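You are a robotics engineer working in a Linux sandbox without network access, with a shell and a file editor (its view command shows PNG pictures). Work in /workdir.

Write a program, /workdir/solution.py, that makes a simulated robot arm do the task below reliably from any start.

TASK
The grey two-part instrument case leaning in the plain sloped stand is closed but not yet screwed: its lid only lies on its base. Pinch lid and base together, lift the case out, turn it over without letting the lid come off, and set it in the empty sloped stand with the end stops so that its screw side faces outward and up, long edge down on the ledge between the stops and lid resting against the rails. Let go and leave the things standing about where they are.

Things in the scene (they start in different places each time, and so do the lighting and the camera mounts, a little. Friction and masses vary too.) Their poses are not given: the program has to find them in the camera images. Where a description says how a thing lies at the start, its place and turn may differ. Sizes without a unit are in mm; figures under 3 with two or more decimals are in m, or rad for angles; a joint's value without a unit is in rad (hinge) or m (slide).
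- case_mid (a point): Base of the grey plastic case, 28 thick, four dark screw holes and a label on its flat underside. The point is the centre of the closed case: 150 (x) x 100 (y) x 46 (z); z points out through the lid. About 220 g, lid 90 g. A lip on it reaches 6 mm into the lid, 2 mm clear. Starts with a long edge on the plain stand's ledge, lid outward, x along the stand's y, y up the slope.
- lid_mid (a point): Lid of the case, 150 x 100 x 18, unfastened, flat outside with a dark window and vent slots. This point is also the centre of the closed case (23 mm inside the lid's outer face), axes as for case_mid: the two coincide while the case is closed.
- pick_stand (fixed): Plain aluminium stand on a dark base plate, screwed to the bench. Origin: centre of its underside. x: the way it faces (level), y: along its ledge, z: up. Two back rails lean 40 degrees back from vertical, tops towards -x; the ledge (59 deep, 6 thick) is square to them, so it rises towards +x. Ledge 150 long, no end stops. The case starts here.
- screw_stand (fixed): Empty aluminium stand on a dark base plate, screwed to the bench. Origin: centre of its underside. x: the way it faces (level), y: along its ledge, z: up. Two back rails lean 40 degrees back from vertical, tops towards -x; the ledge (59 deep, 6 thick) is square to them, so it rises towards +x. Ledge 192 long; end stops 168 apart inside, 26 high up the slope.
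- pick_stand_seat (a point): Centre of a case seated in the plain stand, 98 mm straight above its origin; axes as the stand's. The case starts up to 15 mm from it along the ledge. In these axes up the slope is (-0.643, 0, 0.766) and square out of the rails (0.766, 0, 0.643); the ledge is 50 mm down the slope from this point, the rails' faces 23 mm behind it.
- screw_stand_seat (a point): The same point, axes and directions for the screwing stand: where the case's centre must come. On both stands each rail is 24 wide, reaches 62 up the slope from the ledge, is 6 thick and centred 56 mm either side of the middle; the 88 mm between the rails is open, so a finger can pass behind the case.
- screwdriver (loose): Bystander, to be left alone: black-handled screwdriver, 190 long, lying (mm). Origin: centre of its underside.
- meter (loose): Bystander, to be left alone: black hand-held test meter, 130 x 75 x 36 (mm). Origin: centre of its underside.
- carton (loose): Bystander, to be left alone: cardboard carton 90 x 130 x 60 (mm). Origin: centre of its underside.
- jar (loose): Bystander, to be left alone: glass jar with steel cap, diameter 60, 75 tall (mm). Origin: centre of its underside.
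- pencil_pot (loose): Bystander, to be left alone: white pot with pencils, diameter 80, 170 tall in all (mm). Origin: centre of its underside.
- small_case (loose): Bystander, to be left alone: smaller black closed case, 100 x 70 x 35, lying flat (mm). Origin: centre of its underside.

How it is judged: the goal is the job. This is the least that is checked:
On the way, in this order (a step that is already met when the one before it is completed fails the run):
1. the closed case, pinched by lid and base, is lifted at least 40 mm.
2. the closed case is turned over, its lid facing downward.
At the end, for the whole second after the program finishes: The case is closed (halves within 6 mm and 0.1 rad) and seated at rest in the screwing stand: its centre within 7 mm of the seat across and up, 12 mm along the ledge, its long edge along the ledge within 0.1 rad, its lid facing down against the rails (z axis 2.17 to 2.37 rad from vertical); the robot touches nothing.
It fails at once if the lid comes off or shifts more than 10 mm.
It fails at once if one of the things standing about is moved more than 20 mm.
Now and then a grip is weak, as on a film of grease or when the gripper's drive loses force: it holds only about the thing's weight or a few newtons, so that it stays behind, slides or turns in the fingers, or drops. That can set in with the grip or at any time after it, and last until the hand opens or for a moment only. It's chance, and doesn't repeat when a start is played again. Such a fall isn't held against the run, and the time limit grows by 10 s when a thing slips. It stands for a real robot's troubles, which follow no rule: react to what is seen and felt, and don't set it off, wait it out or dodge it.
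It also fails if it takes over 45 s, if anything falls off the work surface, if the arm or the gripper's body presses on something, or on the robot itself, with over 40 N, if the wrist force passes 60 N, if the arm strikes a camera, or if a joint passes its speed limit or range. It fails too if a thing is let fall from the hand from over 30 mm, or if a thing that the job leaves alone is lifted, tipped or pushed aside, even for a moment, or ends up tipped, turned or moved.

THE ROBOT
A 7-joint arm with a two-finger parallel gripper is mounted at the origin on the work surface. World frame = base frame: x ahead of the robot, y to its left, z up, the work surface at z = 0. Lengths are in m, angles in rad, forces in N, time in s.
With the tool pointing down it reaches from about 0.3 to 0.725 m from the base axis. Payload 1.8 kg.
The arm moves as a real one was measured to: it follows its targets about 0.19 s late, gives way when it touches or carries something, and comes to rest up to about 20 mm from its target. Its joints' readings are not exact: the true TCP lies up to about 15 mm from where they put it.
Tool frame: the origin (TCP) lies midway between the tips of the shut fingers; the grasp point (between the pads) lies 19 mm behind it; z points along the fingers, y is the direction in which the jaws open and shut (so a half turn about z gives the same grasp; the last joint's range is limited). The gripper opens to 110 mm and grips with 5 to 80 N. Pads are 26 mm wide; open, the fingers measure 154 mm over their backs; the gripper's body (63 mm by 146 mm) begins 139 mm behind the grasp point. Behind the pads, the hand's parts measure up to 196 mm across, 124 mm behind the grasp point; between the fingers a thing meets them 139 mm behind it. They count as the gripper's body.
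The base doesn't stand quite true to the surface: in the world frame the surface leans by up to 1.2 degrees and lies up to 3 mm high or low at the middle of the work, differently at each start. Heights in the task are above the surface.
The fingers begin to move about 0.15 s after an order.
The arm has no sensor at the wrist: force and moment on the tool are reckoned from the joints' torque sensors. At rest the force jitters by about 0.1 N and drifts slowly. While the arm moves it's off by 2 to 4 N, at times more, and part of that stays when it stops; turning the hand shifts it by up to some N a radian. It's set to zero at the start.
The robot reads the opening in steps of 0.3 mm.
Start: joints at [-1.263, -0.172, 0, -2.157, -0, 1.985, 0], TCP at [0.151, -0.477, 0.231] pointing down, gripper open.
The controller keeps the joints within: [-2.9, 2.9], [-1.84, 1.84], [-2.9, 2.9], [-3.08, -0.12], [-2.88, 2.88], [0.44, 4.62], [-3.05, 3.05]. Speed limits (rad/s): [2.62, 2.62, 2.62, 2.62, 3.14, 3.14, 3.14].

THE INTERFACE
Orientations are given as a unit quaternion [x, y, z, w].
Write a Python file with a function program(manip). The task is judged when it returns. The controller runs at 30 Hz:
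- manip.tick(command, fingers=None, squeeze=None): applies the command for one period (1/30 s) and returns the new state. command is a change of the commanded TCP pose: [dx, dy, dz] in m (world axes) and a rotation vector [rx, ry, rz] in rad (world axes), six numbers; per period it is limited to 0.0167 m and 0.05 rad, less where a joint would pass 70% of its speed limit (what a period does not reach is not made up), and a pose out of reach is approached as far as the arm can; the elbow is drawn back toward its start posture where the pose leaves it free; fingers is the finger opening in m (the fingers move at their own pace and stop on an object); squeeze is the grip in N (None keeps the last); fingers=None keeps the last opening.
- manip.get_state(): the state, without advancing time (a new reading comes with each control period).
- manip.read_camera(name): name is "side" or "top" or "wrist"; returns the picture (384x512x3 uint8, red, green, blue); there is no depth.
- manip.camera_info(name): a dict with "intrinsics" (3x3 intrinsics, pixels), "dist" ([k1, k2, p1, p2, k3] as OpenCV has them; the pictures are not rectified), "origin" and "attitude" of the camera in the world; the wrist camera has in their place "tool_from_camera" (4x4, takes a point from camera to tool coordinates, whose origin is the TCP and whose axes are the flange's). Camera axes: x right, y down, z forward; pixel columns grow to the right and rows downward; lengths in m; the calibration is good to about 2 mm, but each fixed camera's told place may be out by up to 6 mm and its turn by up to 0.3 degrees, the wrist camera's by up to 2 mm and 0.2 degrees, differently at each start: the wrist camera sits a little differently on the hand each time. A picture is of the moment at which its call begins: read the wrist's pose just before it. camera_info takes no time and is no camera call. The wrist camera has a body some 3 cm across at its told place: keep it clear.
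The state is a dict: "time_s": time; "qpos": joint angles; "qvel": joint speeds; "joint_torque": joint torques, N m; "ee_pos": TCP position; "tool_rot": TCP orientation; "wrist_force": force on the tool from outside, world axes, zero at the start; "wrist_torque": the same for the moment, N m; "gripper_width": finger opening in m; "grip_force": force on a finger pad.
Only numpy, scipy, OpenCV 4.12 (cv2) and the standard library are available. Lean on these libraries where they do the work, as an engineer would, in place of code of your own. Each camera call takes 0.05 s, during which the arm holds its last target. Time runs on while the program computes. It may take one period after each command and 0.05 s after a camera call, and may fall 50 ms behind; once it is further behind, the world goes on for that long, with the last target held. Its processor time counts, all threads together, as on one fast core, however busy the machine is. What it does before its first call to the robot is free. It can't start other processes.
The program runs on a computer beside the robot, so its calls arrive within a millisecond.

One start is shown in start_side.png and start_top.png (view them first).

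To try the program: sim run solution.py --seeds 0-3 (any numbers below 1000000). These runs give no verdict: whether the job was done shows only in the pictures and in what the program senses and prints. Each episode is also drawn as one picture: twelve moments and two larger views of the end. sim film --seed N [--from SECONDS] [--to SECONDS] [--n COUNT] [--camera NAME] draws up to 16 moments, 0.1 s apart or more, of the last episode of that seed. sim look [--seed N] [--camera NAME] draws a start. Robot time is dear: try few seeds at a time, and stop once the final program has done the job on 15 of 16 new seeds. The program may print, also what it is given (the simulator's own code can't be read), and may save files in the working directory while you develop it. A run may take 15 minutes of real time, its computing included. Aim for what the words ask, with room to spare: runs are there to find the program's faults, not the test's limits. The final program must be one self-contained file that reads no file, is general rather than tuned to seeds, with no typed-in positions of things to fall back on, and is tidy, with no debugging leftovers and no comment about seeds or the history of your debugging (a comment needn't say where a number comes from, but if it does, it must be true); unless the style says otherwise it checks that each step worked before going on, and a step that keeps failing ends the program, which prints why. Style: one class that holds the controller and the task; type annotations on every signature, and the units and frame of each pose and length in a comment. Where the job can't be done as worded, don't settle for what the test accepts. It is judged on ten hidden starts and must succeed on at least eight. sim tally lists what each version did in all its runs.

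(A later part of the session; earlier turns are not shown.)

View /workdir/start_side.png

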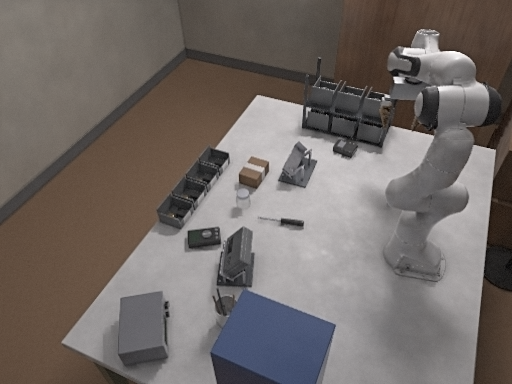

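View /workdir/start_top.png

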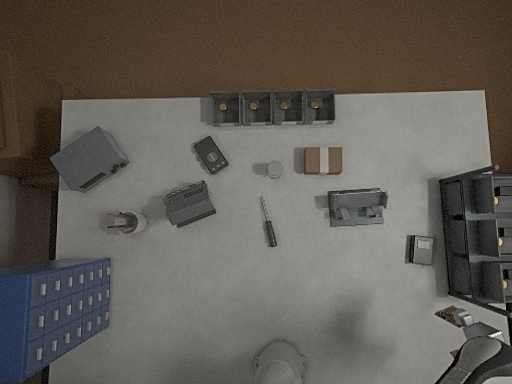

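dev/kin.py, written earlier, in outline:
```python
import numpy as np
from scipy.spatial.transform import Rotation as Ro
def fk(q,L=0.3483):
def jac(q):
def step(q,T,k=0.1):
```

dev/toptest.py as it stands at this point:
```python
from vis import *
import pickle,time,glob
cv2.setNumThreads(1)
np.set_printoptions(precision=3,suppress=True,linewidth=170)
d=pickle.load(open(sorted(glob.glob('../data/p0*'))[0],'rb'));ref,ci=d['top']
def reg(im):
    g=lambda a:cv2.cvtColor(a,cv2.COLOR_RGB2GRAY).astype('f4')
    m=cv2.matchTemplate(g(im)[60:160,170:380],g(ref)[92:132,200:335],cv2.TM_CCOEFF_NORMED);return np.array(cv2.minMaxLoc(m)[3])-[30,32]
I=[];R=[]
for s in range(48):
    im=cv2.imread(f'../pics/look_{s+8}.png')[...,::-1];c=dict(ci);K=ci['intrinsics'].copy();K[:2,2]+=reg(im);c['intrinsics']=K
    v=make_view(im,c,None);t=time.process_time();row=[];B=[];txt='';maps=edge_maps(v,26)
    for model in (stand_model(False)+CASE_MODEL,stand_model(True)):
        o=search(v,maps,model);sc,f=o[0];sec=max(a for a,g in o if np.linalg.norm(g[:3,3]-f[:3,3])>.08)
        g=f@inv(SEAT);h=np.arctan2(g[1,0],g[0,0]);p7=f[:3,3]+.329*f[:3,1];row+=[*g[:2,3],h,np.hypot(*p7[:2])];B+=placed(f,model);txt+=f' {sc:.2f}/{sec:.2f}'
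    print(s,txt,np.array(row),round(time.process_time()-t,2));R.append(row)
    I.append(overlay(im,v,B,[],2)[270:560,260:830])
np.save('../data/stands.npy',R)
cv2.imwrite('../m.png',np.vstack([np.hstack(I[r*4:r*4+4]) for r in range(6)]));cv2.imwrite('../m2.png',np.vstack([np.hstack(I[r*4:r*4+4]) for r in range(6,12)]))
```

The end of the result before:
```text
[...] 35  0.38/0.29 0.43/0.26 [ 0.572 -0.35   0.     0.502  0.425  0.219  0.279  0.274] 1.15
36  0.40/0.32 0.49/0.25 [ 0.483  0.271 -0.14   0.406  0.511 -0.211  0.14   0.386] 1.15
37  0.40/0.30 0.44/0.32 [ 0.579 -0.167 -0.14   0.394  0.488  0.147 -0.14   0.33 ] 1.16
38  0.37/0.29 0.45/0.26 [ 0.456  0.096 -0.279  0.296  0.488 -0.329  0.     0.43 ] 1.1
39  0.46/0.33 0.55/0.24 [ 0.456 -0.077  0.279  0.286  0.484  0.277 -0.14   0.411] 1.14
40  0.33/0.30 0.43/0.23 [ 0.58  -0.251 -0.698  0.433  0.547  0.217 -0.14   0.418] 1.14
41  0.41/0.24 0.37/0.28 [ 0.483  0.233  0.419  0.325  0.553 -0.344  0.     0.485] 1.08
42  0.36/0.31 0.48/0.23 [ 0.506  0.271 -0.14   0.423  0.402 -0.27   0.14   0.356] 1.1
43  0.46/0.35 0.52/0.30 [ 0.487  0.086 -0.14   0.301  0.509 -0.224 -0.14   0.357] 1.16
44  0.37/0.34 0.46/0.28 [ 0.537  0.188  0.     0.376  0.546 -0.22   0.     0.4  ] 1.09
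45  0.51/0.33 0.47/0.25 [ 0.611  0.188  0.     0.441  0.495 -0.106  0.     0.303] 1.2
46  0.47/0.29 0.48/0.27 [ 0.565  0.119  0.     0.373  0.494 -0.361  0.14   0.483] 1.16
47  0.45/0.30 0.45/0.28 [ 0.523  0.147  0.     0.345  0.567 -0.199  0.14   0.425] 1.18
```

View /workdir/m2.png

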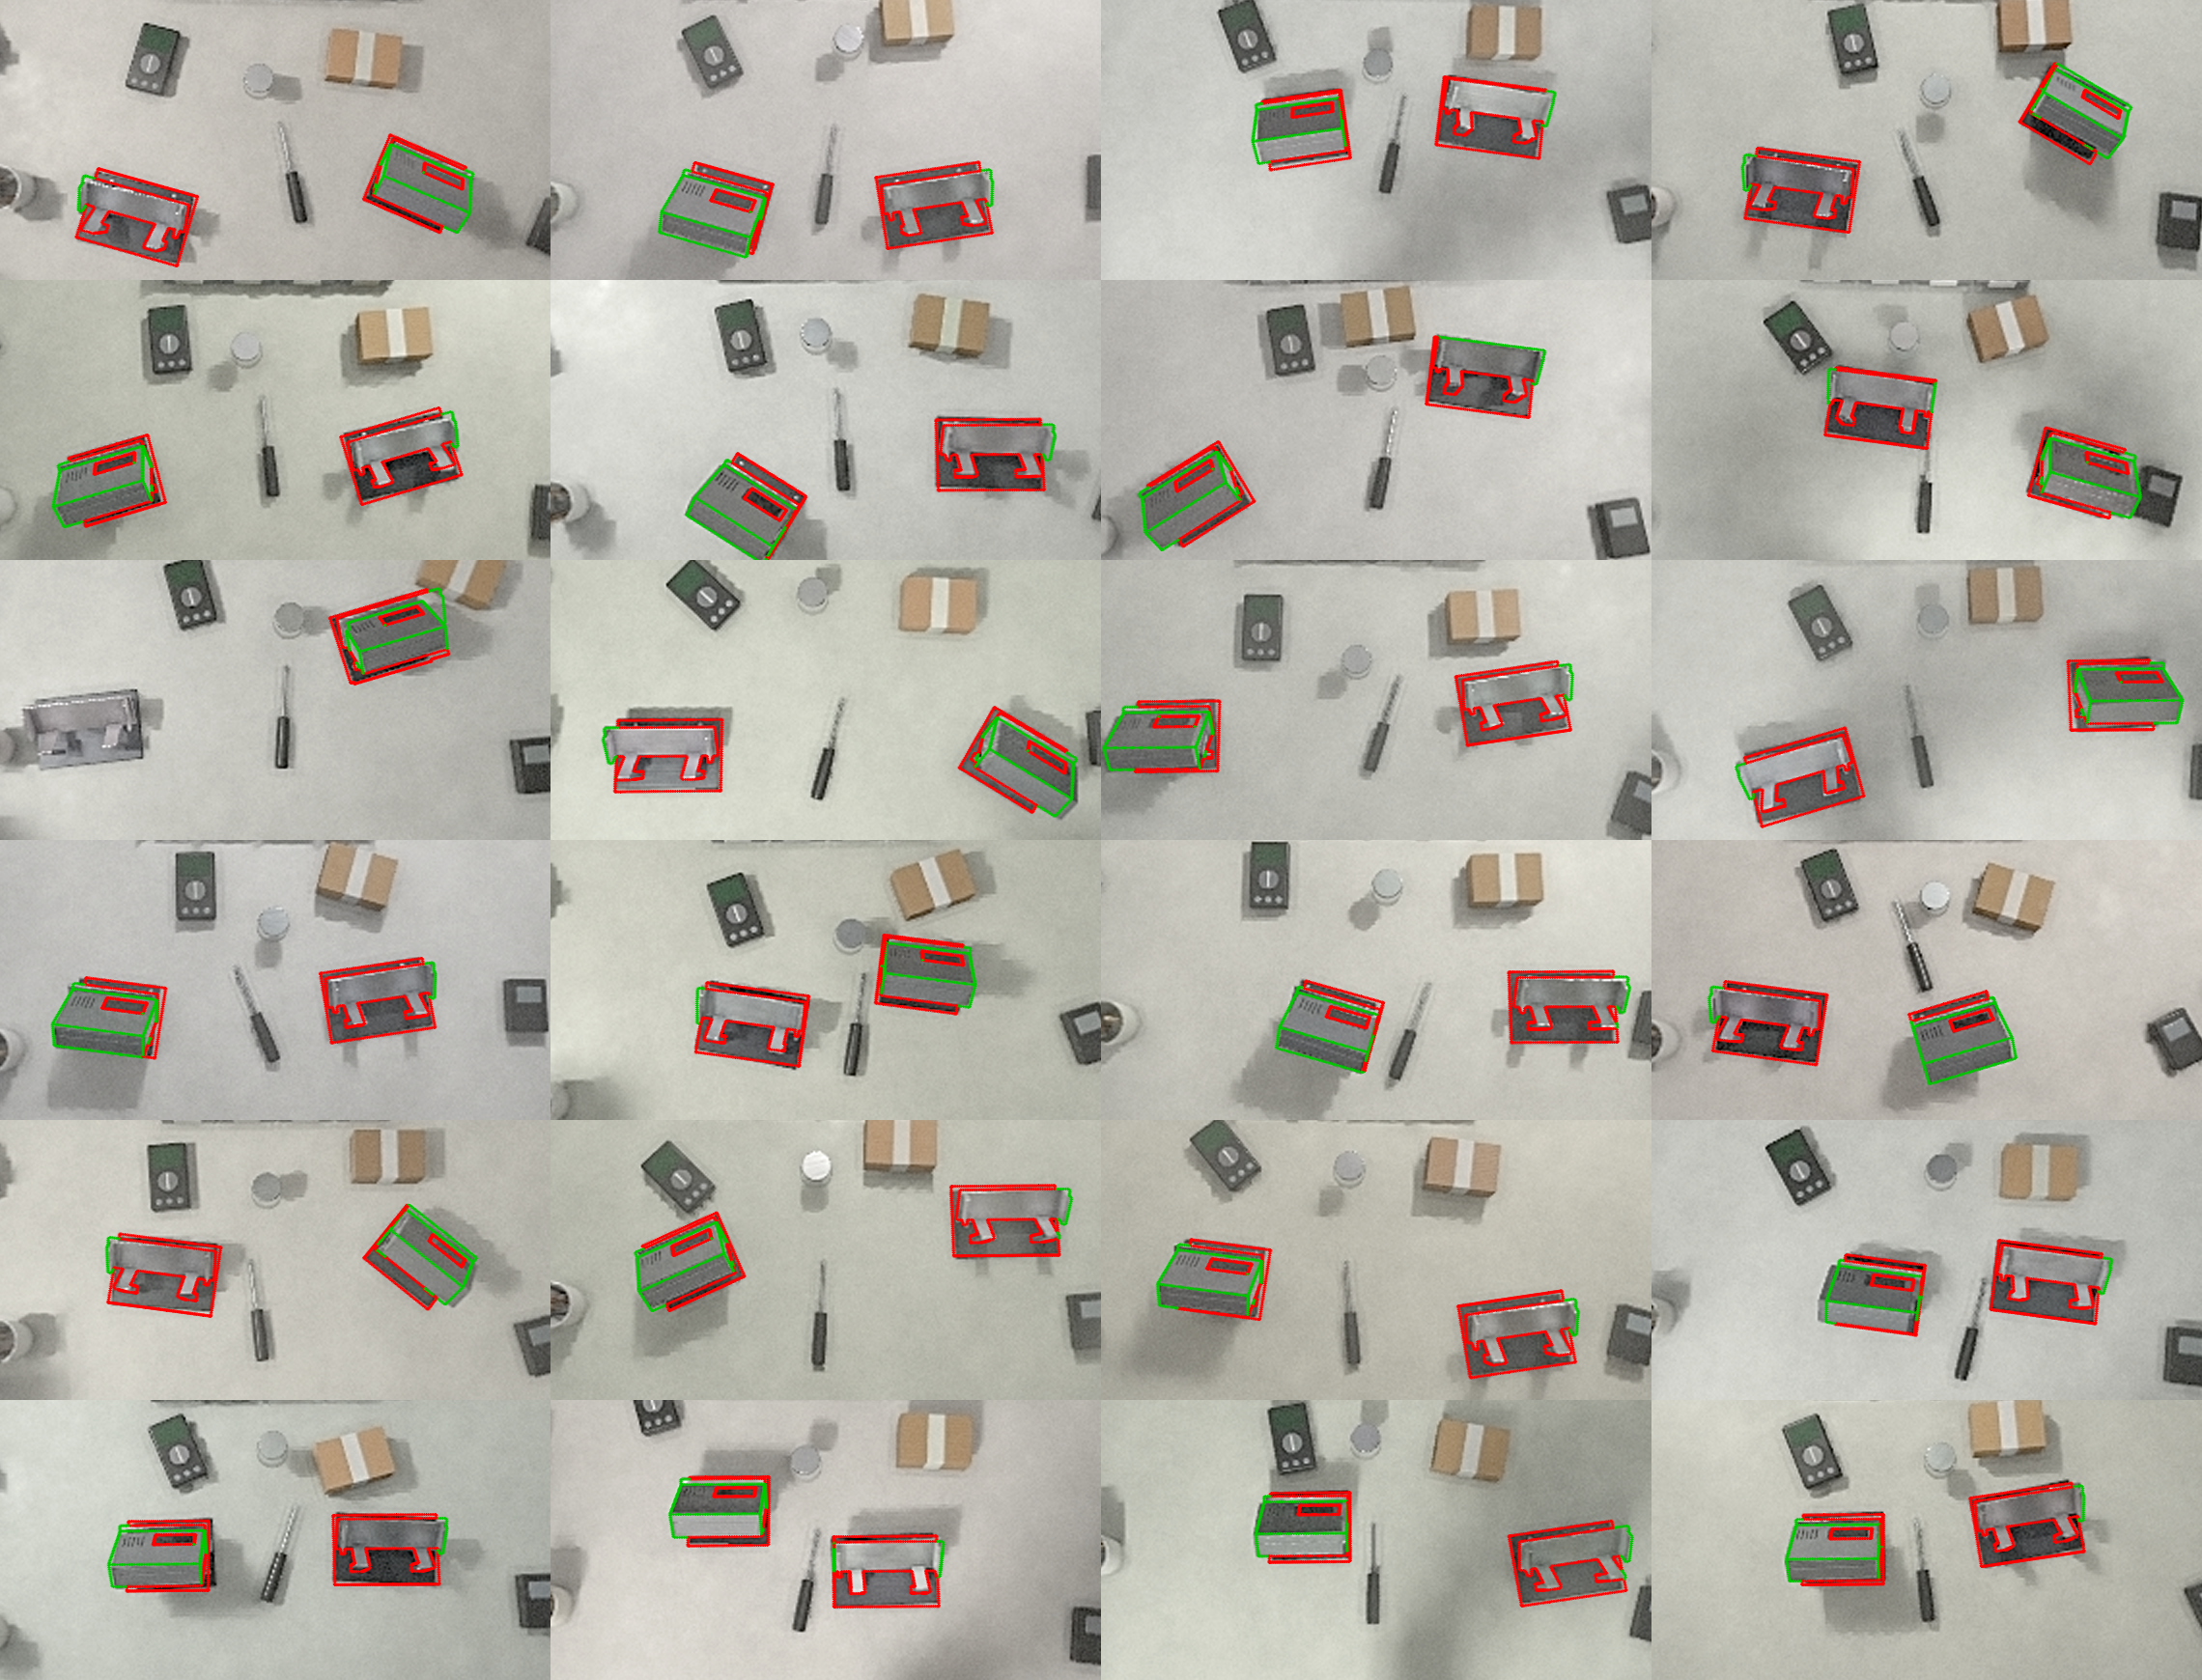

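```bash
cd /workdir; cat > solution.py <<'E'
"""Turn the closed, unscrewed instrument case over and seat it in the screwing stand.

The top camera finds both stands roughly. The wrist camera then measures the stand, the
case and the case in the fingers by fitting box models to the edges in its pictures.

Lengths are in m, angles in rad, forces in N, times in s. A pose is a 4x4 matrix that takes
points from its own frame to the frame named in its comment. Frames:
  world  the robot's base frame, as the joint readings have it
  tool   origin at the TCP, z along the fingers, y across the jaws
  seat   origin at the centre of a seated case, x along the ledge, y up the slope, z out of the rails
  case   origin at its centre, axes those of the seat that it comes from or goes to
A twist is a shift (m) followed by a rotation vector (rad), six numbers.
"""
from __future__ import annotations

import itertools
from collections import deque
from typing import Any

import cv2
import numpy as np
from numpy.lib.stride_tricks import sliding_window_view
from scipy.spatial.transform import Rotation

Array = np.ndarray
Box = tuple[Array, Array, str]  # pose of the centre, half sizes (m), material
View = dict[str, Any]  # a picture with its lens and its camera's pose in the world
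Span = tuple[float, float]  # from, to (m)

# Geometry
LEAN = np.radians(40)  # rad, of the rails from vertical
SEAT = np.array([[0, -np.sin(LEAN), np.cos(LEAN), 0],  # pose of the seat in the stand's frame
                 [1, 0, 0, 0],
                 [0, np.cos(LEAN), np.sin(LEAN), 0.098],
                 [0, 0, 0, 1]])
CASE_HALF = np.array([0.075, 0.050, 0.023])  # m, case frame
PAD_TO_TIP = 0.019  # m, from the grasp point to the TCP along tool z
CORNERS = np.array(list(itertools.product((-1.0, 1.0), repeat=3)))

# Motion
PERIOD = 1 / 30  # s
LAG = 6  # periods by which the arm follows its targets
FAST, SLOW, CREEP = 0.35, 0.12, 0.02  # m/s, peak TCP speeds
TURN_RATE = 1.35  # rad/s, peak
UPRIGHT = 0.35  # rad about seat x: away from a stand the hand leans less, to keep the wrist off the base
OPEN = 0.110  # m, finger opening
SQUEEZE = 45.0  # N
BUMP = 22.0  # N, change of the wrist force that stops a move near a stand
ATTEMPTS = 3

# How far a guess may be out, as twists in the frame of the thing guessed
ROUGH = np.array([0.015, 0.015, 0.015, 0.02, 0.03, 0.03])
NEAR = np.array([0.004, 0.004, 0.004, 0.008, 0.008, 0.008])
PINCHED = np.array([0.010, 0.010, 0.003, 0.01, 0.02, 0.10])


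def pose(position: Any = (0, 0, 0), rotvec: Any = (0, 0, 0)) -> Array:
    """Pose from a position (m) and a rotation vector (rad)."""
    result = np.eye(4)
    result[:3, :3] = cv2.Rodrigues(np.asarray(rotvec, float))[0]
    result[:3, 3] = position
    return result


def inverse(frame: Array) -> Array:
    """The opposite transform of a pose."""
    return np.linalg.inv(frame)


def transform(frame: Array, points: Array) -> Array:
    """Points (m) taken from a pose's own frame to its parent frame."""
    return points @ frame[:3, :3].T + frame[:3, 3]


def difference(start: Array, end: Array) -> Array:
    """Twist from one pose to another, in the axes of their common parent frame."""
    turn = Rotation.from_matrix(end[:3, :3] @ start[:3, :3].T)
    return np.r_[end[:3, 3] - start[:3, 3], turn.as_rotvec()]


def displaced(start: Array, twist: Array) -> Array:
    """A pose moved by a twist given in the axes of its parent frame."""
    result = pose(rotvec=twist[3:]) @ start
    result[:3, 3] = start[:3, 3] + twist[:3]
    return result


def offset(start: Array, end: Array) -> Array:
    """Twist from one pose to another, in the first pose's own axes."""
    return difference(np.eye(4), inverse(start) @ end)


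def pinch(side: int) -> Array:
    """Pose of the tool in the case frame: fingers down the slope, camera towards side * x."""
    return np.array([[side, 0, 0, 0], [0, 0, -1, -PAD_TO_TIP], [0, side, 0, 0], [0, 0, 0, 1.0]])


def box(frame: Array, x: Span, y: Span, z: Span, material: str) -> Box:
    """Box that fills the given spans (m) of a frame."""
    low, high = np.sort([x, y, z]).T
    return frame @ pose((low + high) / 2), (high - low) / 2, material


def placed(frame: Array, model: list[Box]) -> list[Box]:
    """A model's boxes, taken from a pose's own frame to its parent frame."""
    return [(frame @ centre, half, material) for centre, half, material in model]


def stand_model(with_stops: bool) -> list[Box]:
    """A stand in its seat frame (m). Plate, posts and the ledge's edges were measured in pictures."""
    half = 0.096 if with_stops else 0.075
    foot, seat = inverse(SEAT), np.eye(4)
    model = [box(foot, (-0.054, 0.076), (-half, half), (0, 0.008), "dark"),
             box(seat, (-half, half), (-0.056, -0.050), (-0.0295, 0.031), "metal")]
    for end in (-1, 1):
        model.append(box(foot, (-0.030, -0.018), (end * 0.046, end * 0.066), (0.008, 0.068), "metal"))
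        model.append(box(seat, (end * 0.044, end * 0.068), (-0.050, 0.012), (-0.029, -0.023), "metal"))
        if with_stops:
            model.append(box(seat, (end * 0.084, end * 0.090), (-0.050, -0.024), (-0.023, 0.031), "metal"))
    return model


# Models, in the seat or case frame (m)
PICK_STAND, SCREW_STAND = stand_model(False), stand_model(True)
BARE_CASE = [(np.eye(4), CASE_HALF, "case")]
LID_OUT_CASE = BARE_CASE + [box(np.eye(4), (-0.060, 0.010), (-0.037, -0.007), (0.0229, 0.0232), "dark")]
CASE_COVER = [(np.eye(4), CASE_HALF + 0.003, "cover")]


def project(view: View, points: Array) -> Array:
    """Pixels (column, row) of world points (m)."""
    local = transform(inverse(view["camera"]), points).reshape(-1, 3)
    return cv2.projectPoints(local, np.zeros(3), np.zeros(3), view["intrinsics"], view["dist"])[0][:, 0]


def cast(eye: Array, points: Array, boxes: list[Box]) -> tuple[Array, Array]:
    """For rays from the eye through points (world, m): the first box hit, and at what share of the way.

    A ray that hits nothing gets the index len(boxes).
    """
    share = np.full((len(boxes) + 1, len(points)), np.inf)
    share[-1] = 1e3
    for index, (centre, half, _) in enumerate(boxes):
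        start = ((eye - centre[:3, 3]) @ centre[:3, :3])[:, None]
        rays = centre[:3, :3].T @ (points - eye).T + 1e-12
        low, high = (-half[:, None] - start) / rays, (half[:, None] - start) / rays
        enter, leave = np.minimum(low, high).max(0), np.maximum(low, high).min(0)
        share[index] = np.where((enter > 0) & (enter < leave), enter, np.inf)
    return share.argmin(0), share.min(0)


def outline(view: View, target: list[Box], cover: list[Box], spacing: float) -> tuple[Array, Array, Array]:
    """Points (world, m) every `spacing` m on the target's visible edges, with image normals and polarity.

    Polarity is 1 or -1 where the picture should brighten or darken along the normal, else 0.
    """
    points, tangents = [], []
    for (centre, half, _), axis in itertools.product(target, range(3)):
        count = int(2 * half[axis] / spacing + 0.5)
        local = np.repeat(CORNERS[CORNERS[:, axis] > 0], count, axis=0)
        local[:, axis] = np.tile((2 * np.arange(count) + 1) / max(count, 1) - 1, 4)
        points.append(transform(centre, local * half))
        tangents.append(np.tile(centre[:3, axis], (len(local), 1)))
    points, tangents = np.vstack(points), np.vstack(tangents)
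    eye, boxes = view["camera"][:3, 3], target + cover
    across = np.cross(tangents, points - eye)
    across *= 0.0006 / np.linalg.norm(across, axis=1, keepdims=True)
    materials = np.array([material for _, _, material in boxes] + ["bench"])
    behind, ahead = (materials[cast(eye, points + way * across, boxes)[0]] for way in (-1, 1))
    keep = (cast(eye, points, boxes)[1] > 0.997) & ((behind != ahead) | (behind == "case"))
    if not keep.any():
        return np.empty((0, 3)), np.empty((0, 2)), np.empty(0)
    polarity = ((behind == "dark").astype(float) - (ahead == "dark"))[keep]
    points = points[keep]
    pixels = project(view, points)
    along = project(view, points + 0.001 * tangents[keep]) - pixels
    normals = along[:, ::-1] * [-1, 1] / np.linalg.norm(along, axis=1, keepdims=True)
    normals *= np.sign(((project(view, points + across[keep]) - pixels) * normals).sum(1, keepdims=True))
    inside = ((pixels > 4) & (pixels < np.array(view["image"].shape[1::-1]) - 5)).all(1)
    return points[inside], normals[inside], polarity[inside]


def edge_maps(view: View, reach: int) -> Array:
    """Edge strength by direction (16 signed, then 8 unsigned), in windows of +-reach pixels about each pixel."""
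    grey = np.log(view["image"].mean(2) + 0.15)
    size, angle = cv2.cartToPolar(*(cv2.Sobel(grey, cv2.CV_32F, *d, scale=1 / 8) for d in ((1, 0), (0, 1))))
    strength = size / (size + 0.04)
    maps = []
    for sector in range(16):
        agreement = cv2.pow(np.maximum(np.cos(angle - np.float32(sector * np.pi / 8)), 0), 8)
        maps.append(cv2.GaussianBlur(strength * agreement, (0, 0), 0.8))
    maps += [np.maximum(maps[sector], maps[sector + 8]) for sector in range(8)]
    padded = np.pad(maps, ((0, 0), (reach, reach), (reach, reach)))
    return sliding_window_view(padded, (2 * reach + 1, 2 * reach + 1), axis=(1, 2))


def slide(view: View, maps: Array, model: list[Box], cover: list[Box], guess: Array,
          plane: Array) -> tuple[float, Array]:
    """Best score and pose (world) of a model shifted from a guess along the two world directions of `plane`."""
    points, normals, polarity = outline(view, placed(guess, model), cover, 0.008)
    if len(points) < 10:
        return 0.0, guess
    column, row = np.rint(project(view, points)).astype(int).T
    sector = np.rint(np.arctan2(normals[:, 1], normals[:, 0]) * 8 / np.pi).astype(int)
    layer = np.where(polarity == 0, 16 + sector % 8, (sector + 8 * (polarity < 0)) % 16)
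    scores = maps[layer, row, column].mean(0)
    _, score, _, where = cv2.minMaxLoc(scores)
    middle = points.mean(0)
    slope = (project(view, middle + 0.001 * plane) - project(view, middle)).T / 0.001
    return score, pose(np.linalg.solve(slope, np.array(where) - len(scores) // 2) @ plane) @ guess


def best(candidates: Any) -> tuple[float, Array]:
    """The (score, pose) pair with the highest score."""
    return max(candidates, key=lambda candidate: candidate[0])


def search_bench(view: View, maps: Array, model: list[Box]) -> list[tuple[float, Array]]:
    """Scores and seat poses (world) of the best match of a stand in each part of the arm's reach."""
    level, found = np.eye(3)[:2], []
    for x, y in itertools.product((0.45, 0.60), np.linspace(-0.3, 0.3, 5)):  # m, world
        _, rough = best(slide(view, maps, model, [], pose((x, y, 0), (0, 0, heading)) @ SEAT, level)
                        for heading in np.radians(np.arange(-48, 49, 8)))
        found.append(best(slide(view, maps, model, [], displaced(rough, np.r_[np.zeros(5), turn]), level)
                          for turn in np.radians([-5, -2.5, 0, 2.5, 5])))
    return found


def match_edges(view: View, points: Array, normals: Array, polarity: Array, reach: float) -> tuple[Array, Array]:
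    """Distance (pixels) along each normal to the strongest edge within reach, and its weight from 0 to 1."""
    steps = np.arange(-reach - 1, reach + 1.25, 0.5)
    grid = (project(view, points)[:, None] + steps[None, :, None] * normals[:, None]).astype(np.float32)
    profile = cv2.remap(view["image"], grid[..., 0], grid[..., 1], cv2.INTER_LINEAR, borderMode=cv2.BORDER_REPLICATE)
    change, steps = profile[:, 4:] - profile[:, :-4], steps[2:-2]
    strength = np.where(polarity[:, None] == 0, np.sqrt((change ** 2).mean(2)),
                        np.maximum(polarity[:, None] * change.mean(2), 0))
    index = (strength * np.exp(-0.5 * (steps / reach) ** 2)).argmax(1).clip(1, len(steps) - 2)
    before, peak, after = (strength[np.arange(len(index)), index + k] for k in (-1, 0, 1))
    shift = steps[index] + 0.25 * np.clip((before - after) / np.minimum(before - 2 * peak + after, -1e-6), -2, 2)
    return shift, np.clip((peak - 0.015) / 0.08, 0, 1) * (np.abs(shift) < reach - 0.4)


def fit(view: View, model: list[Box], cover: list[Box], guess: Array, spread: Array) -> tuple[float, Array]:
    """Fit a model to the picture's edges: the share of its outline that is confirmed, and its pose (world)."""
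    frame, support = guess, 0.0
    for reach in (8, 6, 4, 3, 2.5):  # pixels
        points, normals, polarity = outline(view, placed(frame, model), cover, 0.004)
        if len(points) < 20:
            return 0.0, guess
        shift, weight = match_edges(view, points, normals, polarity, reach)
        local, pixels = transform(inverse(frame), points), project(view, points)
        slope = np.stack([((project(view, transform(frame @ pose(d[:3], d[3:]), local)) - pixels) * normals).sum(1)
                          for d in 1e-5 * np.eye(6)], axis=1) / 1e-5
        pull, step = offset(frame, guess) / spread ** 2, np.zeros(6)
        for scale in reach / np.array([1, 2, 4, 5]):
            trust = 0.3 * weight / (1 + ((shift - slope @ step) / scale) ** 2) ** 2
            step = np.linalg.solve(slope.T @ (trust[:, None] * slope) + np.diag(spread ** -2),
                                   slope.T @ (trust * shift) + pull)
        frame = frame @ pose(step[:3], step[3:])
        support = float(((np.abs(shift - slope @ step) < 1) & (weight > 0.1)).mean())
    return support, frame


class CaseTurner:
    """The arm's controller and the task. A step that cannot be done raises RuntimeError."""

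    def __init__(self, manip: Any) -> None:
        self.manip = manip
        self.state = manip.get_state()
        self.aim = self.tool()  # pose of the tool that is wanted, world
        self.sent = self.aim.copy()  # pose of the tool that is commanded, world
        self.trim = np.zeros(6)  # twist added to the aim against sag and joint friction, world
        self.trail = deque([self.aim] * LAG, maxlen=LAG)  # the latest aims
        self.side = 1  # end of the ledge, along seat x, at which the wrist camera is
        self.held: Array | None = None  # pose of the case in the tool frame while it is pinched

    # Controller

    def tool(self) -> Array:
        """Measured pose of the tool, world."""
        return pose(self.state["ee_pos"], Rotation.from_quat(self.state["tool_rot"]).as_rotvec())

    def tick(self, aim: Array, gain: float = 0.0, fingers: float | None = None) -> None:
        """One period towards a tool pose (world); `gain` is the share of the error taken into the trim."""
        self.trim += gain * difference(self.tool(), self.trail[0])
        command = difference(self.sent, displaced(aim, self.trim))
        command /= max(1.0, np.linalg.norm(command[:3]) / 0.0165, np.linalg.norm(command[3:]) / 0.0495)
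        self.state = self.manip.tick(command, fingers=fingers, squeeze=SQUEEZE)
        self.aim, self.sent = aim, displaced(self.sent, command)
        self.trail.append(aim)
        if self.held is not None and self.state["gripper_width"] < CASE_HALF[2]:
            raise RuntimeError("the case fell out of the fingers")

    def move(self, goal: Array, speed: float, spin: float = 0.0, rise: float = 0.0, gain: float = 0.0,
             limit: float = np.inf) -> bool:
        """Move the tool to a pose (world); False if the wrist force changed by over `limit` N and stopped it.

        `spin` (rad) of the turn is made about tool z, and the path arches `rise` m upward.
        """
        start, force = self.aim, np.array(self.state["wrist_force"])
        twist = difference(start, goal @ pose(rotvec=(0, 0, -spin)))
        angle = np.linalg.norm(twist[3:] + spin * (start[:3, 2] + goal[:3, 2]) / 2)
        duration = 0.35 + 1.3 * max(np.linalg.norm(twist[:3]) / speed, angle / TURN_RATE)
        phase = np.linspace(0, 1, int(duration / PERIOD) + 2)[1:-1]
        pace = np.sin(np.pi / 2 * np.minimum(1, np.minimum(phase, 1 - phase) / 0.3))
        for share in np.cumsum(pace) / pace.sum():
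            arch = pose((0, 0, 4 * rise * share * (1 - share)))
            self.tick(arch @ displaced(start, share * twist) @ pose(rotvec=(0, 0, share * spin)), gain)
            if np.linalg.norm(self.state["wrist_force"] - force) > limit:
                return False
        return True

    def wait(self, duration: float) -> None:
        """Hold the aim for `duration` s."""
        for _ in range(round(duration / PERIOD)):
            self.tick(self.aim)

    def settle(self, tolerance: float) -> None:
        """Trim the command until the tool rests within `tolerance` m of its aim, or for a second at most."""
        self.wait(LAG * PERIOD)
        for _ in range(30):
            error = difference(self.tool(), self.aim)
            close = np.linalg.norm(error[:3]) < tolerance and np.linalg.norm(error[3:]) < 8 * tolerance
            if close and np.abs(self.state["qvel"]).max() < 0.02:
                break
            self.tick(self.aim, 0.0 if close else 0.09)
        if np.linalg.norm(difference(self.tool(), self.aim)[:3]) > 0.020:
            raise RuntimeError("the arm does not reach its target")

    def work_fingers(self, opening: float) -> None:
        """Order a finger opening (m) and wait until the fingers have stopped."""
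        widths = deque(maxlen=5)
        for count in range(75):
            self.tick(self.aim, fingers=opening)
            widths.append(self.state["gripper_width"])
            if count > 10 and np.ptp(widths) < 0.0005:
                break

    # Perception

    def look(self, name: str = "wrist") -> View:
        """Take a picture; its brightness is scaled to a median of 1."""
        self.state = self.manip.get_state()
        image = cv2.GaussianBlur(self.manip.read_camera(name).astype(np.float32), (0, 0), 0.8)
        info = self.manip.camera_info(name)
        if "tool_from_camera" in info:
            camera = self.tool() @ info["tool_from_camera"]
        else:
            camera = pose(info["origin"], Rotation.from_quat(info["attitude"]).as_rotvec())
        return {"image": image / np.median(image[::8, ::8]), "camera": camera,
                "intrinsics": np.asarray(info["intrinsics"]), "dist": np.asarray(info["dist"])}

    def cover(self) -> list[Box]:
        """Boxes (world) around the fingers and what they hold, which hide things from the wrist camera."""
        tool, inner = self.tool(), self.state["gripper_width"] / 2 - 0.002
        boxes = [box(tool, (-0.016, 0.016), (way * inner, way * (inner + 0.045)), (-0.160, 0.002), "cover")
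                 for way in (-1, 1)]
        return boxes if self.held is None else boxes + placed(tool @ self.held, CASE_COVER)

    def find_stands(self) -> tuple[Array, Array]:
        """Rough poses (world) of the case and of the screwing stand's seat, from the top camera."""
        for _ in range(ATTEMPTS):
            view = self.look("top")
            maps = edge_maps(view, 26)
            pairs = itertools.product(search_bench(view, maps, PICK_STAND + LID_OUT_CASE),
                                      search_bench(view, maps, SCREW_STAND))
            apart = [(a, b) for a, b in pairs if np.linalg.norm(difference(a[1], b[1])[:3]) > 0.15]
            (case_score, case), (seat_score, seat) = max(apart, key=lambda pair: pair[0][0] + pair[1][0])
            if min(case_score, seat_score) > 0.22:
                return case, seat
        raise RuntimeError("the top camera does not show both stands")

    def locate(self, name: str, model: list[Box], guess: Array) -> Array:
        """Pose (world) of a thing under the wrist camera, from a guess that may be some cm out."""
        for _ in range(ATTEMPTS):
            view, cover = self.look(), self.cover()
            maps, axes = edge_maps(view, 45), view["camera"][:3, :3].T
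            starts = [slide(view, maps, model, cover, displaced(guess, np.r_[depth * axes[2], 0, 0, turn]), axes[:2])
                      for depth in (-0.012, 0, 0.012) for turn in (-0.05, 0, 0.05)]
            support, found = fit(view, model, cover, best(starts)[1], ROUGH)
            print("DBG", name, round(self.state["time_s"], 1), round(support, 2), (1e3 * offset(guess, found)).round(1))
            if support > 0.45:
                return found
        raise RuntimeError(f"the wrist camera does not find {name}")

    def track_held(self, view: View) -> bool:
        """Measure where the case is in the fingers; True if it has slipped since the last measurement."""
        before = self.tool() @ self.held
        support, case = fit(view, BARE_CASE, [], before, PINCHED)
        if support < 0.7:
            maps = edge_maps(view, 45)
            starts = [slide(view, maps, BARE_CASE, [], before @ pose((0, drop, 0), (0, 0, turn)), before[:3, [0, 2]].T)
                      for drop in np.arange(-0.06, 0.011, 0.01) for turn in np.arange(-0.6, 0.61, 0.15)]
            support, case = best([(support, case), fit(view, BARE_CASE, [], best(starts)[1], PINCHED)])
        slip = offset(before, case)
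        print("DBG held", round(self.state["time_s"], 1), round(support, 2), (1e3 * slip).round(1), round(self.state["grip_force"], 1), self.state["gripper_width"])
        if support < 0.4:
            raise RuntimeError("the wrist camera does not find the case in the fingers")
        self.held = inverse(self.tool()) @ case
        return bool(np.linalg.norm(slip[:2]) > 0.004 or abs(slip[5]) > 0.05)

    def track_seat(self, view: View, seat: Array) -> Array:
        """The screwing stand's seat (world), measured past the held case; the last value if too little shows."""
        support, found = fit(view, SCREW_STAND, self.cover(), seat, NEAR)
        print("DBG seat", round(support, 2), (1e3 * offset(seat, found)).round(1), "case in seat", (1e3 * offset(found, self.tool() @ self.held)).round(1), "F", (seat[:3, :3].T @ self.state["wrist_force"]).round(1))
        return found if support > 0.45 else seat

    # Task

    def viewpoint(self, frame: Array, height: float, distance: float) -> Array:
        """Tool pose (world) that points at the spot `height` m up a seat's or case's y from `distance` m away."""
        back = pose((0, distance + PAD_TO_TIP, 0))
        return frame @ pose((0, height, 0), (UPRIGHT, 0, 0)) @ back @ pinch(self.side)

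    def carry(self, case: Array, speed: float, **options: float) -> bool:
        """Move the held case to a pose (world); options and result as for move."""
        return self.move(case @ inverse(self.held), speed, **options)

    def grasp(self, case: Array, model: list[Box]) -> Array:
        """From its viewpoint, find the case (guess in world) and pinch it; returns the pose (world) it lay in."""
        for _ in range(ATTEMPTS):
            self.settle(0.008)
            case = self.locate("the case", model, case)
            if self.move(case @ pinch(self.side), SLOW, gain=0.04, limit=BUMP):
                self.settle(0.002)
                support, closer = fit(self.look(), BARE_CASE, [], case, NEAR)
                print("DBG close", round(support, 2), (1e3 * offset(case, closer)).round(1), (1e3 * offset(closer @ pinch(self.side), self.tool())).round(1))
                if support > 0.5:
                    case = closer
                if abs(offset(case, self.tool())[2]) > 0.002:
                    self.move(case @ pinch(self.side), SLOW, gain=0.04)
                    self.settle(0.0015)
                self.work_fingers(0.0)
                if abs(self.state["gripper_width"] - 2 * CASE_HALF[2]) < 0.005:
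                    self.held = inverse(pinch(self.side))
                    self.track_held(self.look())
                    return case
                self.work_fingers(OPEN)
            self.move(self.viewpoint(case, CASE_HALF[1], 0.070), SLOW)
        raise RuntimeError("the fingers do not get a hold on lid and base")

    def lift(self, rest: Array) -> bool:
        """Lift the case clear of where it lay (world); False as soon as it is seen to slip."""
        for stage in (pose((0, 0.018, 0.008)), pose((0, 0.075, 0.070), (UPRIGHT / 2, 0, 0))):  # seat frame
            if not self.carry(rest @ stage, SLOW, limit=BUMP):
                return False
            self.wait(LAG * PERIOD)
            if self.track_held(self.look()):
                return False
        return True

    def release(self, rest: Array) -> None:
        """Open the fingers and draw them back to the viewpoint over the case's resting pose (world)."""
        self.held = None
        self.work_fingers(OPEN)
        if self.state["gripper_width"] < OPEN - 0.02:
            raise RuntimeError("the fingers do not open")
        self.move(self.viewpoint(rest, CASE_HALF[1], 0.070), SLOW)

    def pick_up(self, case: Array) -> None:
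        """Take the case (guess in world) out of the plain stand, gripping anew if it slips."""
        for _ in range(ATTEMPTS):
            case = self.grasp(case, LID_OUT_CASE)
            if self.lift(case):
                return
            print("The case slipped while being lifted; putting it back to grip it anew.")
            self.carry(case @ pose((0, 0.004, 0.003)), SLOW, limit=BUMP)
            self.carry(case @ pose((0, -0.002, -0.002)), CREEP, limit=BUMP / 2)
            self.wait(LAG * PERIOD)
            self.release(case)
        raise RuntimeError("the case keeps slipping out of the grip")

    def turn_over(self, seat: Array) -> None:
        """Carry the case to above the seat (world), turning it half about the fingers on the way."""
        self.side = -self.side
        self.held = self.held @ pose(rotvec=(0, np.pi, 0))
        over = seat @ pose((0, 0.075, 0.065), (UPRIGHT / 2, 0, 0))
        self.carry(over, FAST, spin=-self.side * np.pi, rise=0.025)

    def set_down(self, seat: Array) -> Array:
        """Lower the case between the stops and press it lightly home; returns the seat as last seen (world)."""
        for _ in range(ATTEMPTS):
            self.settle(0.006)
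            for stage in (pose((0, 0.036, 0.026)), pose((0, 0.006, 0.005))):  # seat frame
                view = self.look()
                self.track_held(view)
                seat = self.track_seat(view, seat)
                if not self.carry(seat @ stage, SLOW / 2, gain=0.05, limit=BUMP / 2):
                    break
                self.settle(0.002)
            else:
                view = self.look()
                self.track_held(view)
                seat = self.track_seat(view, seat)
                self.carry(seat @ pose((0, -0.005, -0.004)), CREEP, limit=BUMP / 2)
                self.wait(2 * LAG * PERIOD)
                view = self.look()
                self.track_held(view)
                seat = self.track_seat(view, seat)
                if self.is_seated(self.tool() @ self.held, seat):
                    return seat
            print("The case did not come down onto its seat; lifting it to try again.")
            self.carry(seat @ pose((0, 0.045, 0.035)), SLOW)
        raise RuntimeError("the case does not go down between the stops")

    @staticmethod
    def is_seated(case: Array, seat: Array) -> bool:
        """Whether a case lies in a seat (both world), to within what the camera can tell."""
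        return bool((np.abs(offset(seat, case)) < [0.010, 0.005, 0.004, 0.07, 0.06, 0.06]).all())

    def inspect(self, seat: Array) -> tuple[Array, Array]:
        """Poses (world) of the released case and of the seat, from one picture."""
        self.settle(0.008)
        case = self.locate("the case in the screwing stand", BARE_CASE, seat)
        support, found = fit(self.look(), SCREW_STAND, self.cover() + placed(case, CASE_COVER), seat, NEAR)
        print("DBG final", round(support, 2), (1e3 * offset(found, case)).round(1))
        return case, found if support > 0.45 else seat

    def run(self) -> None:
        """Do the whole job."""
        case, seat = self.find_stands()
        # At both stands the camera is on the side away from the other stand, where the last joint has most room.
        self.side = 1 if seat[1, 3] > case[1, 3] else -1
        self.move(self.viewpoint(seat, -0.040, 0.160), FAST, spin=-self.side * np.pi / 2, rise=0.05)
        self.settle(0.008)
        seat = self.locate("the screwing stand", SCREW_STAND, seat)
        self.side = -self.side
        self.move(self.viewpoint(case, CASE_HALF[1], 0.070), FAST, spin=-self.side * np.pi, rise=0.05)
        self.pick_up(case)
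        self.turn_over(seat)
        for attempt in range(ATTEMPTS):
            if attempt:
                print("The case lies badly in the stand; gripping it to seat it again.")
                self.carry(self.grasp(case, BARE_CASE) @ pose((0, 0.040, 0.030)), SLOW)
            seat = self.set_down(seat)
            self.release(seat)
            case, seat = self.inspect(seat)
            if self.is_seated(case, seat):
                return
        raise RuntimeError("the case does not stay seated in the screwing stand")


def program(manip: Any) -> None:
    """Entry point: do the job, or say why it was given up."""
    try:
        CaseTurner(manip).run()
        print("Done: the case is seated in the screwing stand, screw side out.")
    except RuntimeError as reason:
        print(f"Stopped: {reason}.")
E
cat > dev/rec.txt <<'E'


_program = program
def program(manip):
    import pickle, time
    np.set_printoptions(suppress=True, linewidth=200)
    L = {'ticks': [], 'shots': []}
    class M:
        def tick(s, c, fingers=None, squeeze=None):
            st = manip.tick(c, fingers=fingers, squeeze=squeeze); L['ticks'].append((c.copy(), fingers, st)); return st
        def get_state(s): return manip.get_state()
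        def camera_info(s, n): return manip.camera_info(n)
        def read_camera(s, n):
            st = manip.get_state(); im = manip.read_camera(n); L['shots'].append((n, st, im, manip.camera_info(n))); return im
    try: _program(M())
    finally:
        Q = np.array([t[2]['qpos'] for t in L['ticks']])
        print('qmin', Q.min(0).round(2), 'qmax', Q.max(0).round(2))
        name = f'data/run_{time.time_ns()}.pkl'; print(name); pickle.dump(L, open(name, 'wb'))
E
cat > dev/ikcheck.py <<'E'
import sys;sys.path.insert(0,'..')
from solution import *
import kin
np.set_printoptions(precision=2,suppress=True,linewidth=170)
R=np.load('../data/stands.npy')
def trial(row,k,flip):
    q=[kin.Q0.copy()];Q=[];err=[0]
    class M:
        def get_state(s):
            E,_=kin.fk(q[0]);return dict(ee_pos=E[:3,3],tool_rot=Rotation.from_matrix(E[:3,:3]).as_quat(),wrist_force=np.zeros(3),gripper_width=.046,qvel=np.zeros(7))
        def tick(s,c,**kw):
            T=displaced(t.sent,c);E,F,J=kin.jac(q[0]);Ji=J.T@np.linalg.inv(J@J.T+1e-4*np.eye(6))
            pull=np.zeros(7);pull[2]=-q[0][2]*k*(q[0][3]>-2.75)
            q[0]=np.clip(q[0]+Ji@difference(E,T)+(np.eye(7)-Ji@J)@pull,kin.LO,kin.HI);Q.append(q[0]);err[0]=max(err[0],np.linalg.norm(kin.fk(q[0])[0][:3,3]-T[:3,3]));return s.get_state()
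    t=CaseTurner(M());case=pose((*row[:2],0),(0,0,row[2]))@SEAT;seat=pose((*row[4:6],0),(0,0,row[6]))@SEAT
    t.side=flip*(1 if seat[1,3]>case[1,3] else -1)
    t.move(t.viewpoint(seat,-.04,.16),FAST,spin=-t.side*np.pi/2,rise=.05);t.wait(.6);t.side*=-1
    t.move(t.viewpoint(case,.05,.07),FAST,spin=-t.side*np.pi,rise=.05);t.wait(.6);t.move(case@pinch(t.side),SLOW);t.wait(2);t.held=inverse(pinch(t.side))
    t.carry(case@pose((0,.018,.008)),SLOW);t.carry(case@pose((0,.075,.07),(UPRIGHT/2,0,0)),SLOW);t.turn_over(seat);t.wait(.6)
    t.carry(seat@pose((0,.036,.026)),SLOW);t.carry(seat,SLOW);t.wait(3);t.move(t.viewpoint(seat,.05,.07),SLOW)
    Q=np.array(Q);return np.r_[Q[:,3].min(),abs(Q[:,6]).max(),abs(Q[:,4]).max(),abs(Q[:,1]).max(),abs(np.diff(Q,axis=0)).max()*30,err[0]*1e3,len(Q)/30]
for s,row in enumerate(R):
    if s in(19,32):continue
    print(s,trial(row,.025,1),trial(row,.025,-1))
E
cd dev; python3 ikcheck.py
```

```text
0 [-2.91  0.95  0.99  0.77  2.88  1.49 22.77] [-2.96  2.12  0.94  0.98  1.36  0.36 23.8 ]
1 [-2.94  1.08  1.75  0.81  2.76  1.15 24.13] [-3.    3.05  2.16  1.42  1.84  0.6  23.63]
2 [-2.97  1.79  2.    0.74  2.74  0.31 23.8 ] [-2.87  2.59  2.52  0.68  7.5   5.85 22.37]
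3 [-2.97  1.15  1.76  0.85  3.02  0.69 23.87] [-2.98  2.39  0.64  0.93  1.44  0.28 23.37]
4 [-2.75  1.3   1.68  0.54 10.   13.04 22.77] [-2.8   3.05  1.73  0.51  3.47  0.86 23.53]
5 [-2.67  0.45  1.31  0.99  0.99  0.24 23.3 ] [-2.66  3.05  1.54  1.84  1.93  4.74 25.27]
6 [-3.06  1.32  1.64  0.82  1.68  0.23 22.73] [-3.    1.99  0.93  0.98  1.38  0.45 23.27]
7 [-2.98  1.53  2.21  0.79  3.41  0.75 24.27] [-2.98  3.05  1.44  0.85  5.4   1.96 23.23]
8 [-2.68  1.15  2.06  0.56  2.85  0.47 22.9 ] [-2.77  3.01  1.25  0.72  7.19  9.2  23.27]
9 [-2.56  1.46  1.92  0.74  2.45  0.52 24.73] [-2.55  3.05  2.07  1.13  5.17  2.76 23.27]
10 [-2.54  0.91  1.76  0.46  1.64  0.22 21.6 ] [-2.63  3.05  1.29  0.63  2.07  1.4  24.97]
11 [-2.81  0.98  1.81  0.77  1.91  0.25 22.7 ] [-2.77  3.05  2.02  1.34  1.69  0.82 23.27]
12 [-2.83  0.97  1.56  1.07  1.41  0.51 23.23] [-2.78  3.05  1.56  1.22  1.58  0.32 24.2 ]
13 [-2.64  0.75  1.53  0.89  1.12  0.22 22.53] [-2.63  3.05  1.54  1.    1.63  0.27 25.  ]
14 [-3.06  1.51  1.48  1.01  1.76  0.27 23.53] [-2.88  3.05  2.88  1.13  5.66 16.47 23.7 ]
15 [-2.58  1.31  2.2   0.44  3.5   0.92 23.33] [-2.53  3.05  2.16  1.05 12.06 10.39 23.03]
16 [-2.84  1.16  1.81  0.92  1.83  0.25 23.73] [-2.93  2.86  0.8   1.01  3.1   1.42 24.23]
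17 [-2.88  1.27  2.04  0.63  3.46  2.02 22.83] [-2.8   3.05  2.04  1.55  7.93  5.75 23.4 ]
18 [-2.75  2.93  1.72  0.8   3.75  2.7  25.33] [-2.72  3.05  2.07  1.28  2.76  0.51 22.37]
20 [-3.08  1.81  1.37  0.94  1.02  6.35 24.4 ] [-2.94  3.05  2.3   1.03  2.69  0.81 22.83]
21 [-2.56  1.47  1.66  0.42  2.82  0.71 22.87] [-2.58  3.05  1.67  0.44  2.96  1.52 23.77]
22 [-2.66  1.08  1.72  0.91  1.59  0.21 24.13] [-2.64  3.05  1.54  0.99  2.36  0.72 24.13]
23 [-3.04  1.3   1.36  0.84  1.51  0.23 21.9 ] [-3.03  2.02  1.14  1.15  1.36  0.22 24.  ]
24 [-2.91  1.66  1.25  1.17  2.55  0.51 24.13] [-2.91  2.05  1.32  1.44  1.54  0.29 23.63]
25 [-2.99  0.76  1.48  1.01  1.37  0.25 21.5 ] [-2.93  3.05  1.68  1.82  3.49  1.46 24.5 ]
26 [-2.67  1.41  2.35  0.39  6.49  2.66 23.27] [-2.7   3.05  2.03  1.01 12.52 18.05 23.03]
27 [-2.75  3.05  2.    1.32  2.71  0.81 24.53] [-2.82  2.65  2.04  1.27  2.74  0.47 23.07]
28 [-2.81  1.19  1.4   0.71  3.16  1.93 22.47] [-2.8   3.05  1.07  0.94  1.97  1.22 23.93]
29 [-2.93  0.64  1.56  0.92  1.15  0.14 21.23] [-2.87  3.05  1.56  1.6   1.56  0.29 24.6 ]
30 [-2.93  1.64  1.79  0.6   2.06  0.38 24.1 ] [-2.91  3.05  1.88  0.74 10.37 20.64 22.23]
31 [-2.72  1.23  2.04  0.66  2.85  0.36 23.77] [-2.79  3.05  1.34  0.76  3.56  9.76 23.27]
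33 [-2.95  1.27  1.52  1.17  3.85  0.89 24.9 ] [-2.92  1.94  1.6   1.34  2.13  0.66 22.93]
34 [-2.69  0.65  1.5   0.58  1.05  0.12 22.3 ] [-2.57  3.05  2.42  1.84  1.78  7.83 24.03]
35 [-3.07  1.56  1.39  1.13  1.34  0.2  24.4 ] [-2.89  3.05  2.06  1.28  1.62  0.57 23.13]
36 [-2.78  0.65  1.6   0.7   1.46  0.17 22.  ] [-2.76  3.05  1.6   1.14  1.56  0.32 24.27]
37 [-2.8   1.24  2.24  0.95  3.48  0.64 23.53] [-2.76  3.05  2.08  1.67  4.6   1.84 23.53]
38 [-3.03  0.95  1.49  0.82  1.18  0.22 21.7 ] [-2.89  3.05  1.68  1.19  1.56  0.25 24.13]
39 [-2.96  0.81  1.82  1.04  2.9   0.79 23.2 ] [-3.06  2.71  0.92  1.18  1.48  0.21 24.67]
40 [-2.64  3.05  1.99  1.09  2.    0.55 24.8 ] [-2.63  3.05  1.81  0.97  1.85  0.28 22.83]
41 [-2.91  1.62  1.43  0.64  0.99  0.11 23.1 ] [ -3.08   3.05   2.88   1.84  88.8  616.51  22.9 ]
42 [-2.92  0.69  1.47  0.88  1.19  0.25 21.57] [-2.84  3.05  1.76  1.84  4.34  1.92 24.27]
43 [-2.99  1.06  2.03  0.7   2.41  0.42 22.5 ] [-2.94  2.59  0.84  0.93  2.79  1.11 23.53]
44 [-2.68  1.05  1.88  0.53  2.46  0.28 22.6 ] [-2.77  3.05  0.97  0.66  2.86  1.56 23.67]
45 [-2.96  1.13  1.78  0.69  2.52  0.7  22.73] [-2.83  3.05  2.08  1.54  2.08  0.45 23.67]
46 [-2.71  1.31  2.1   0.53  6.51 12.92 21.9 ] [-2.77  3.05  1.3   0.65  2.26  1.62 24.03]
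47 [-2.82  1.16  1.61  0.54  2.9   0.94 22.43] [-2.85  3.05  1.63  0.7   1.65  0.28 24.03]
```

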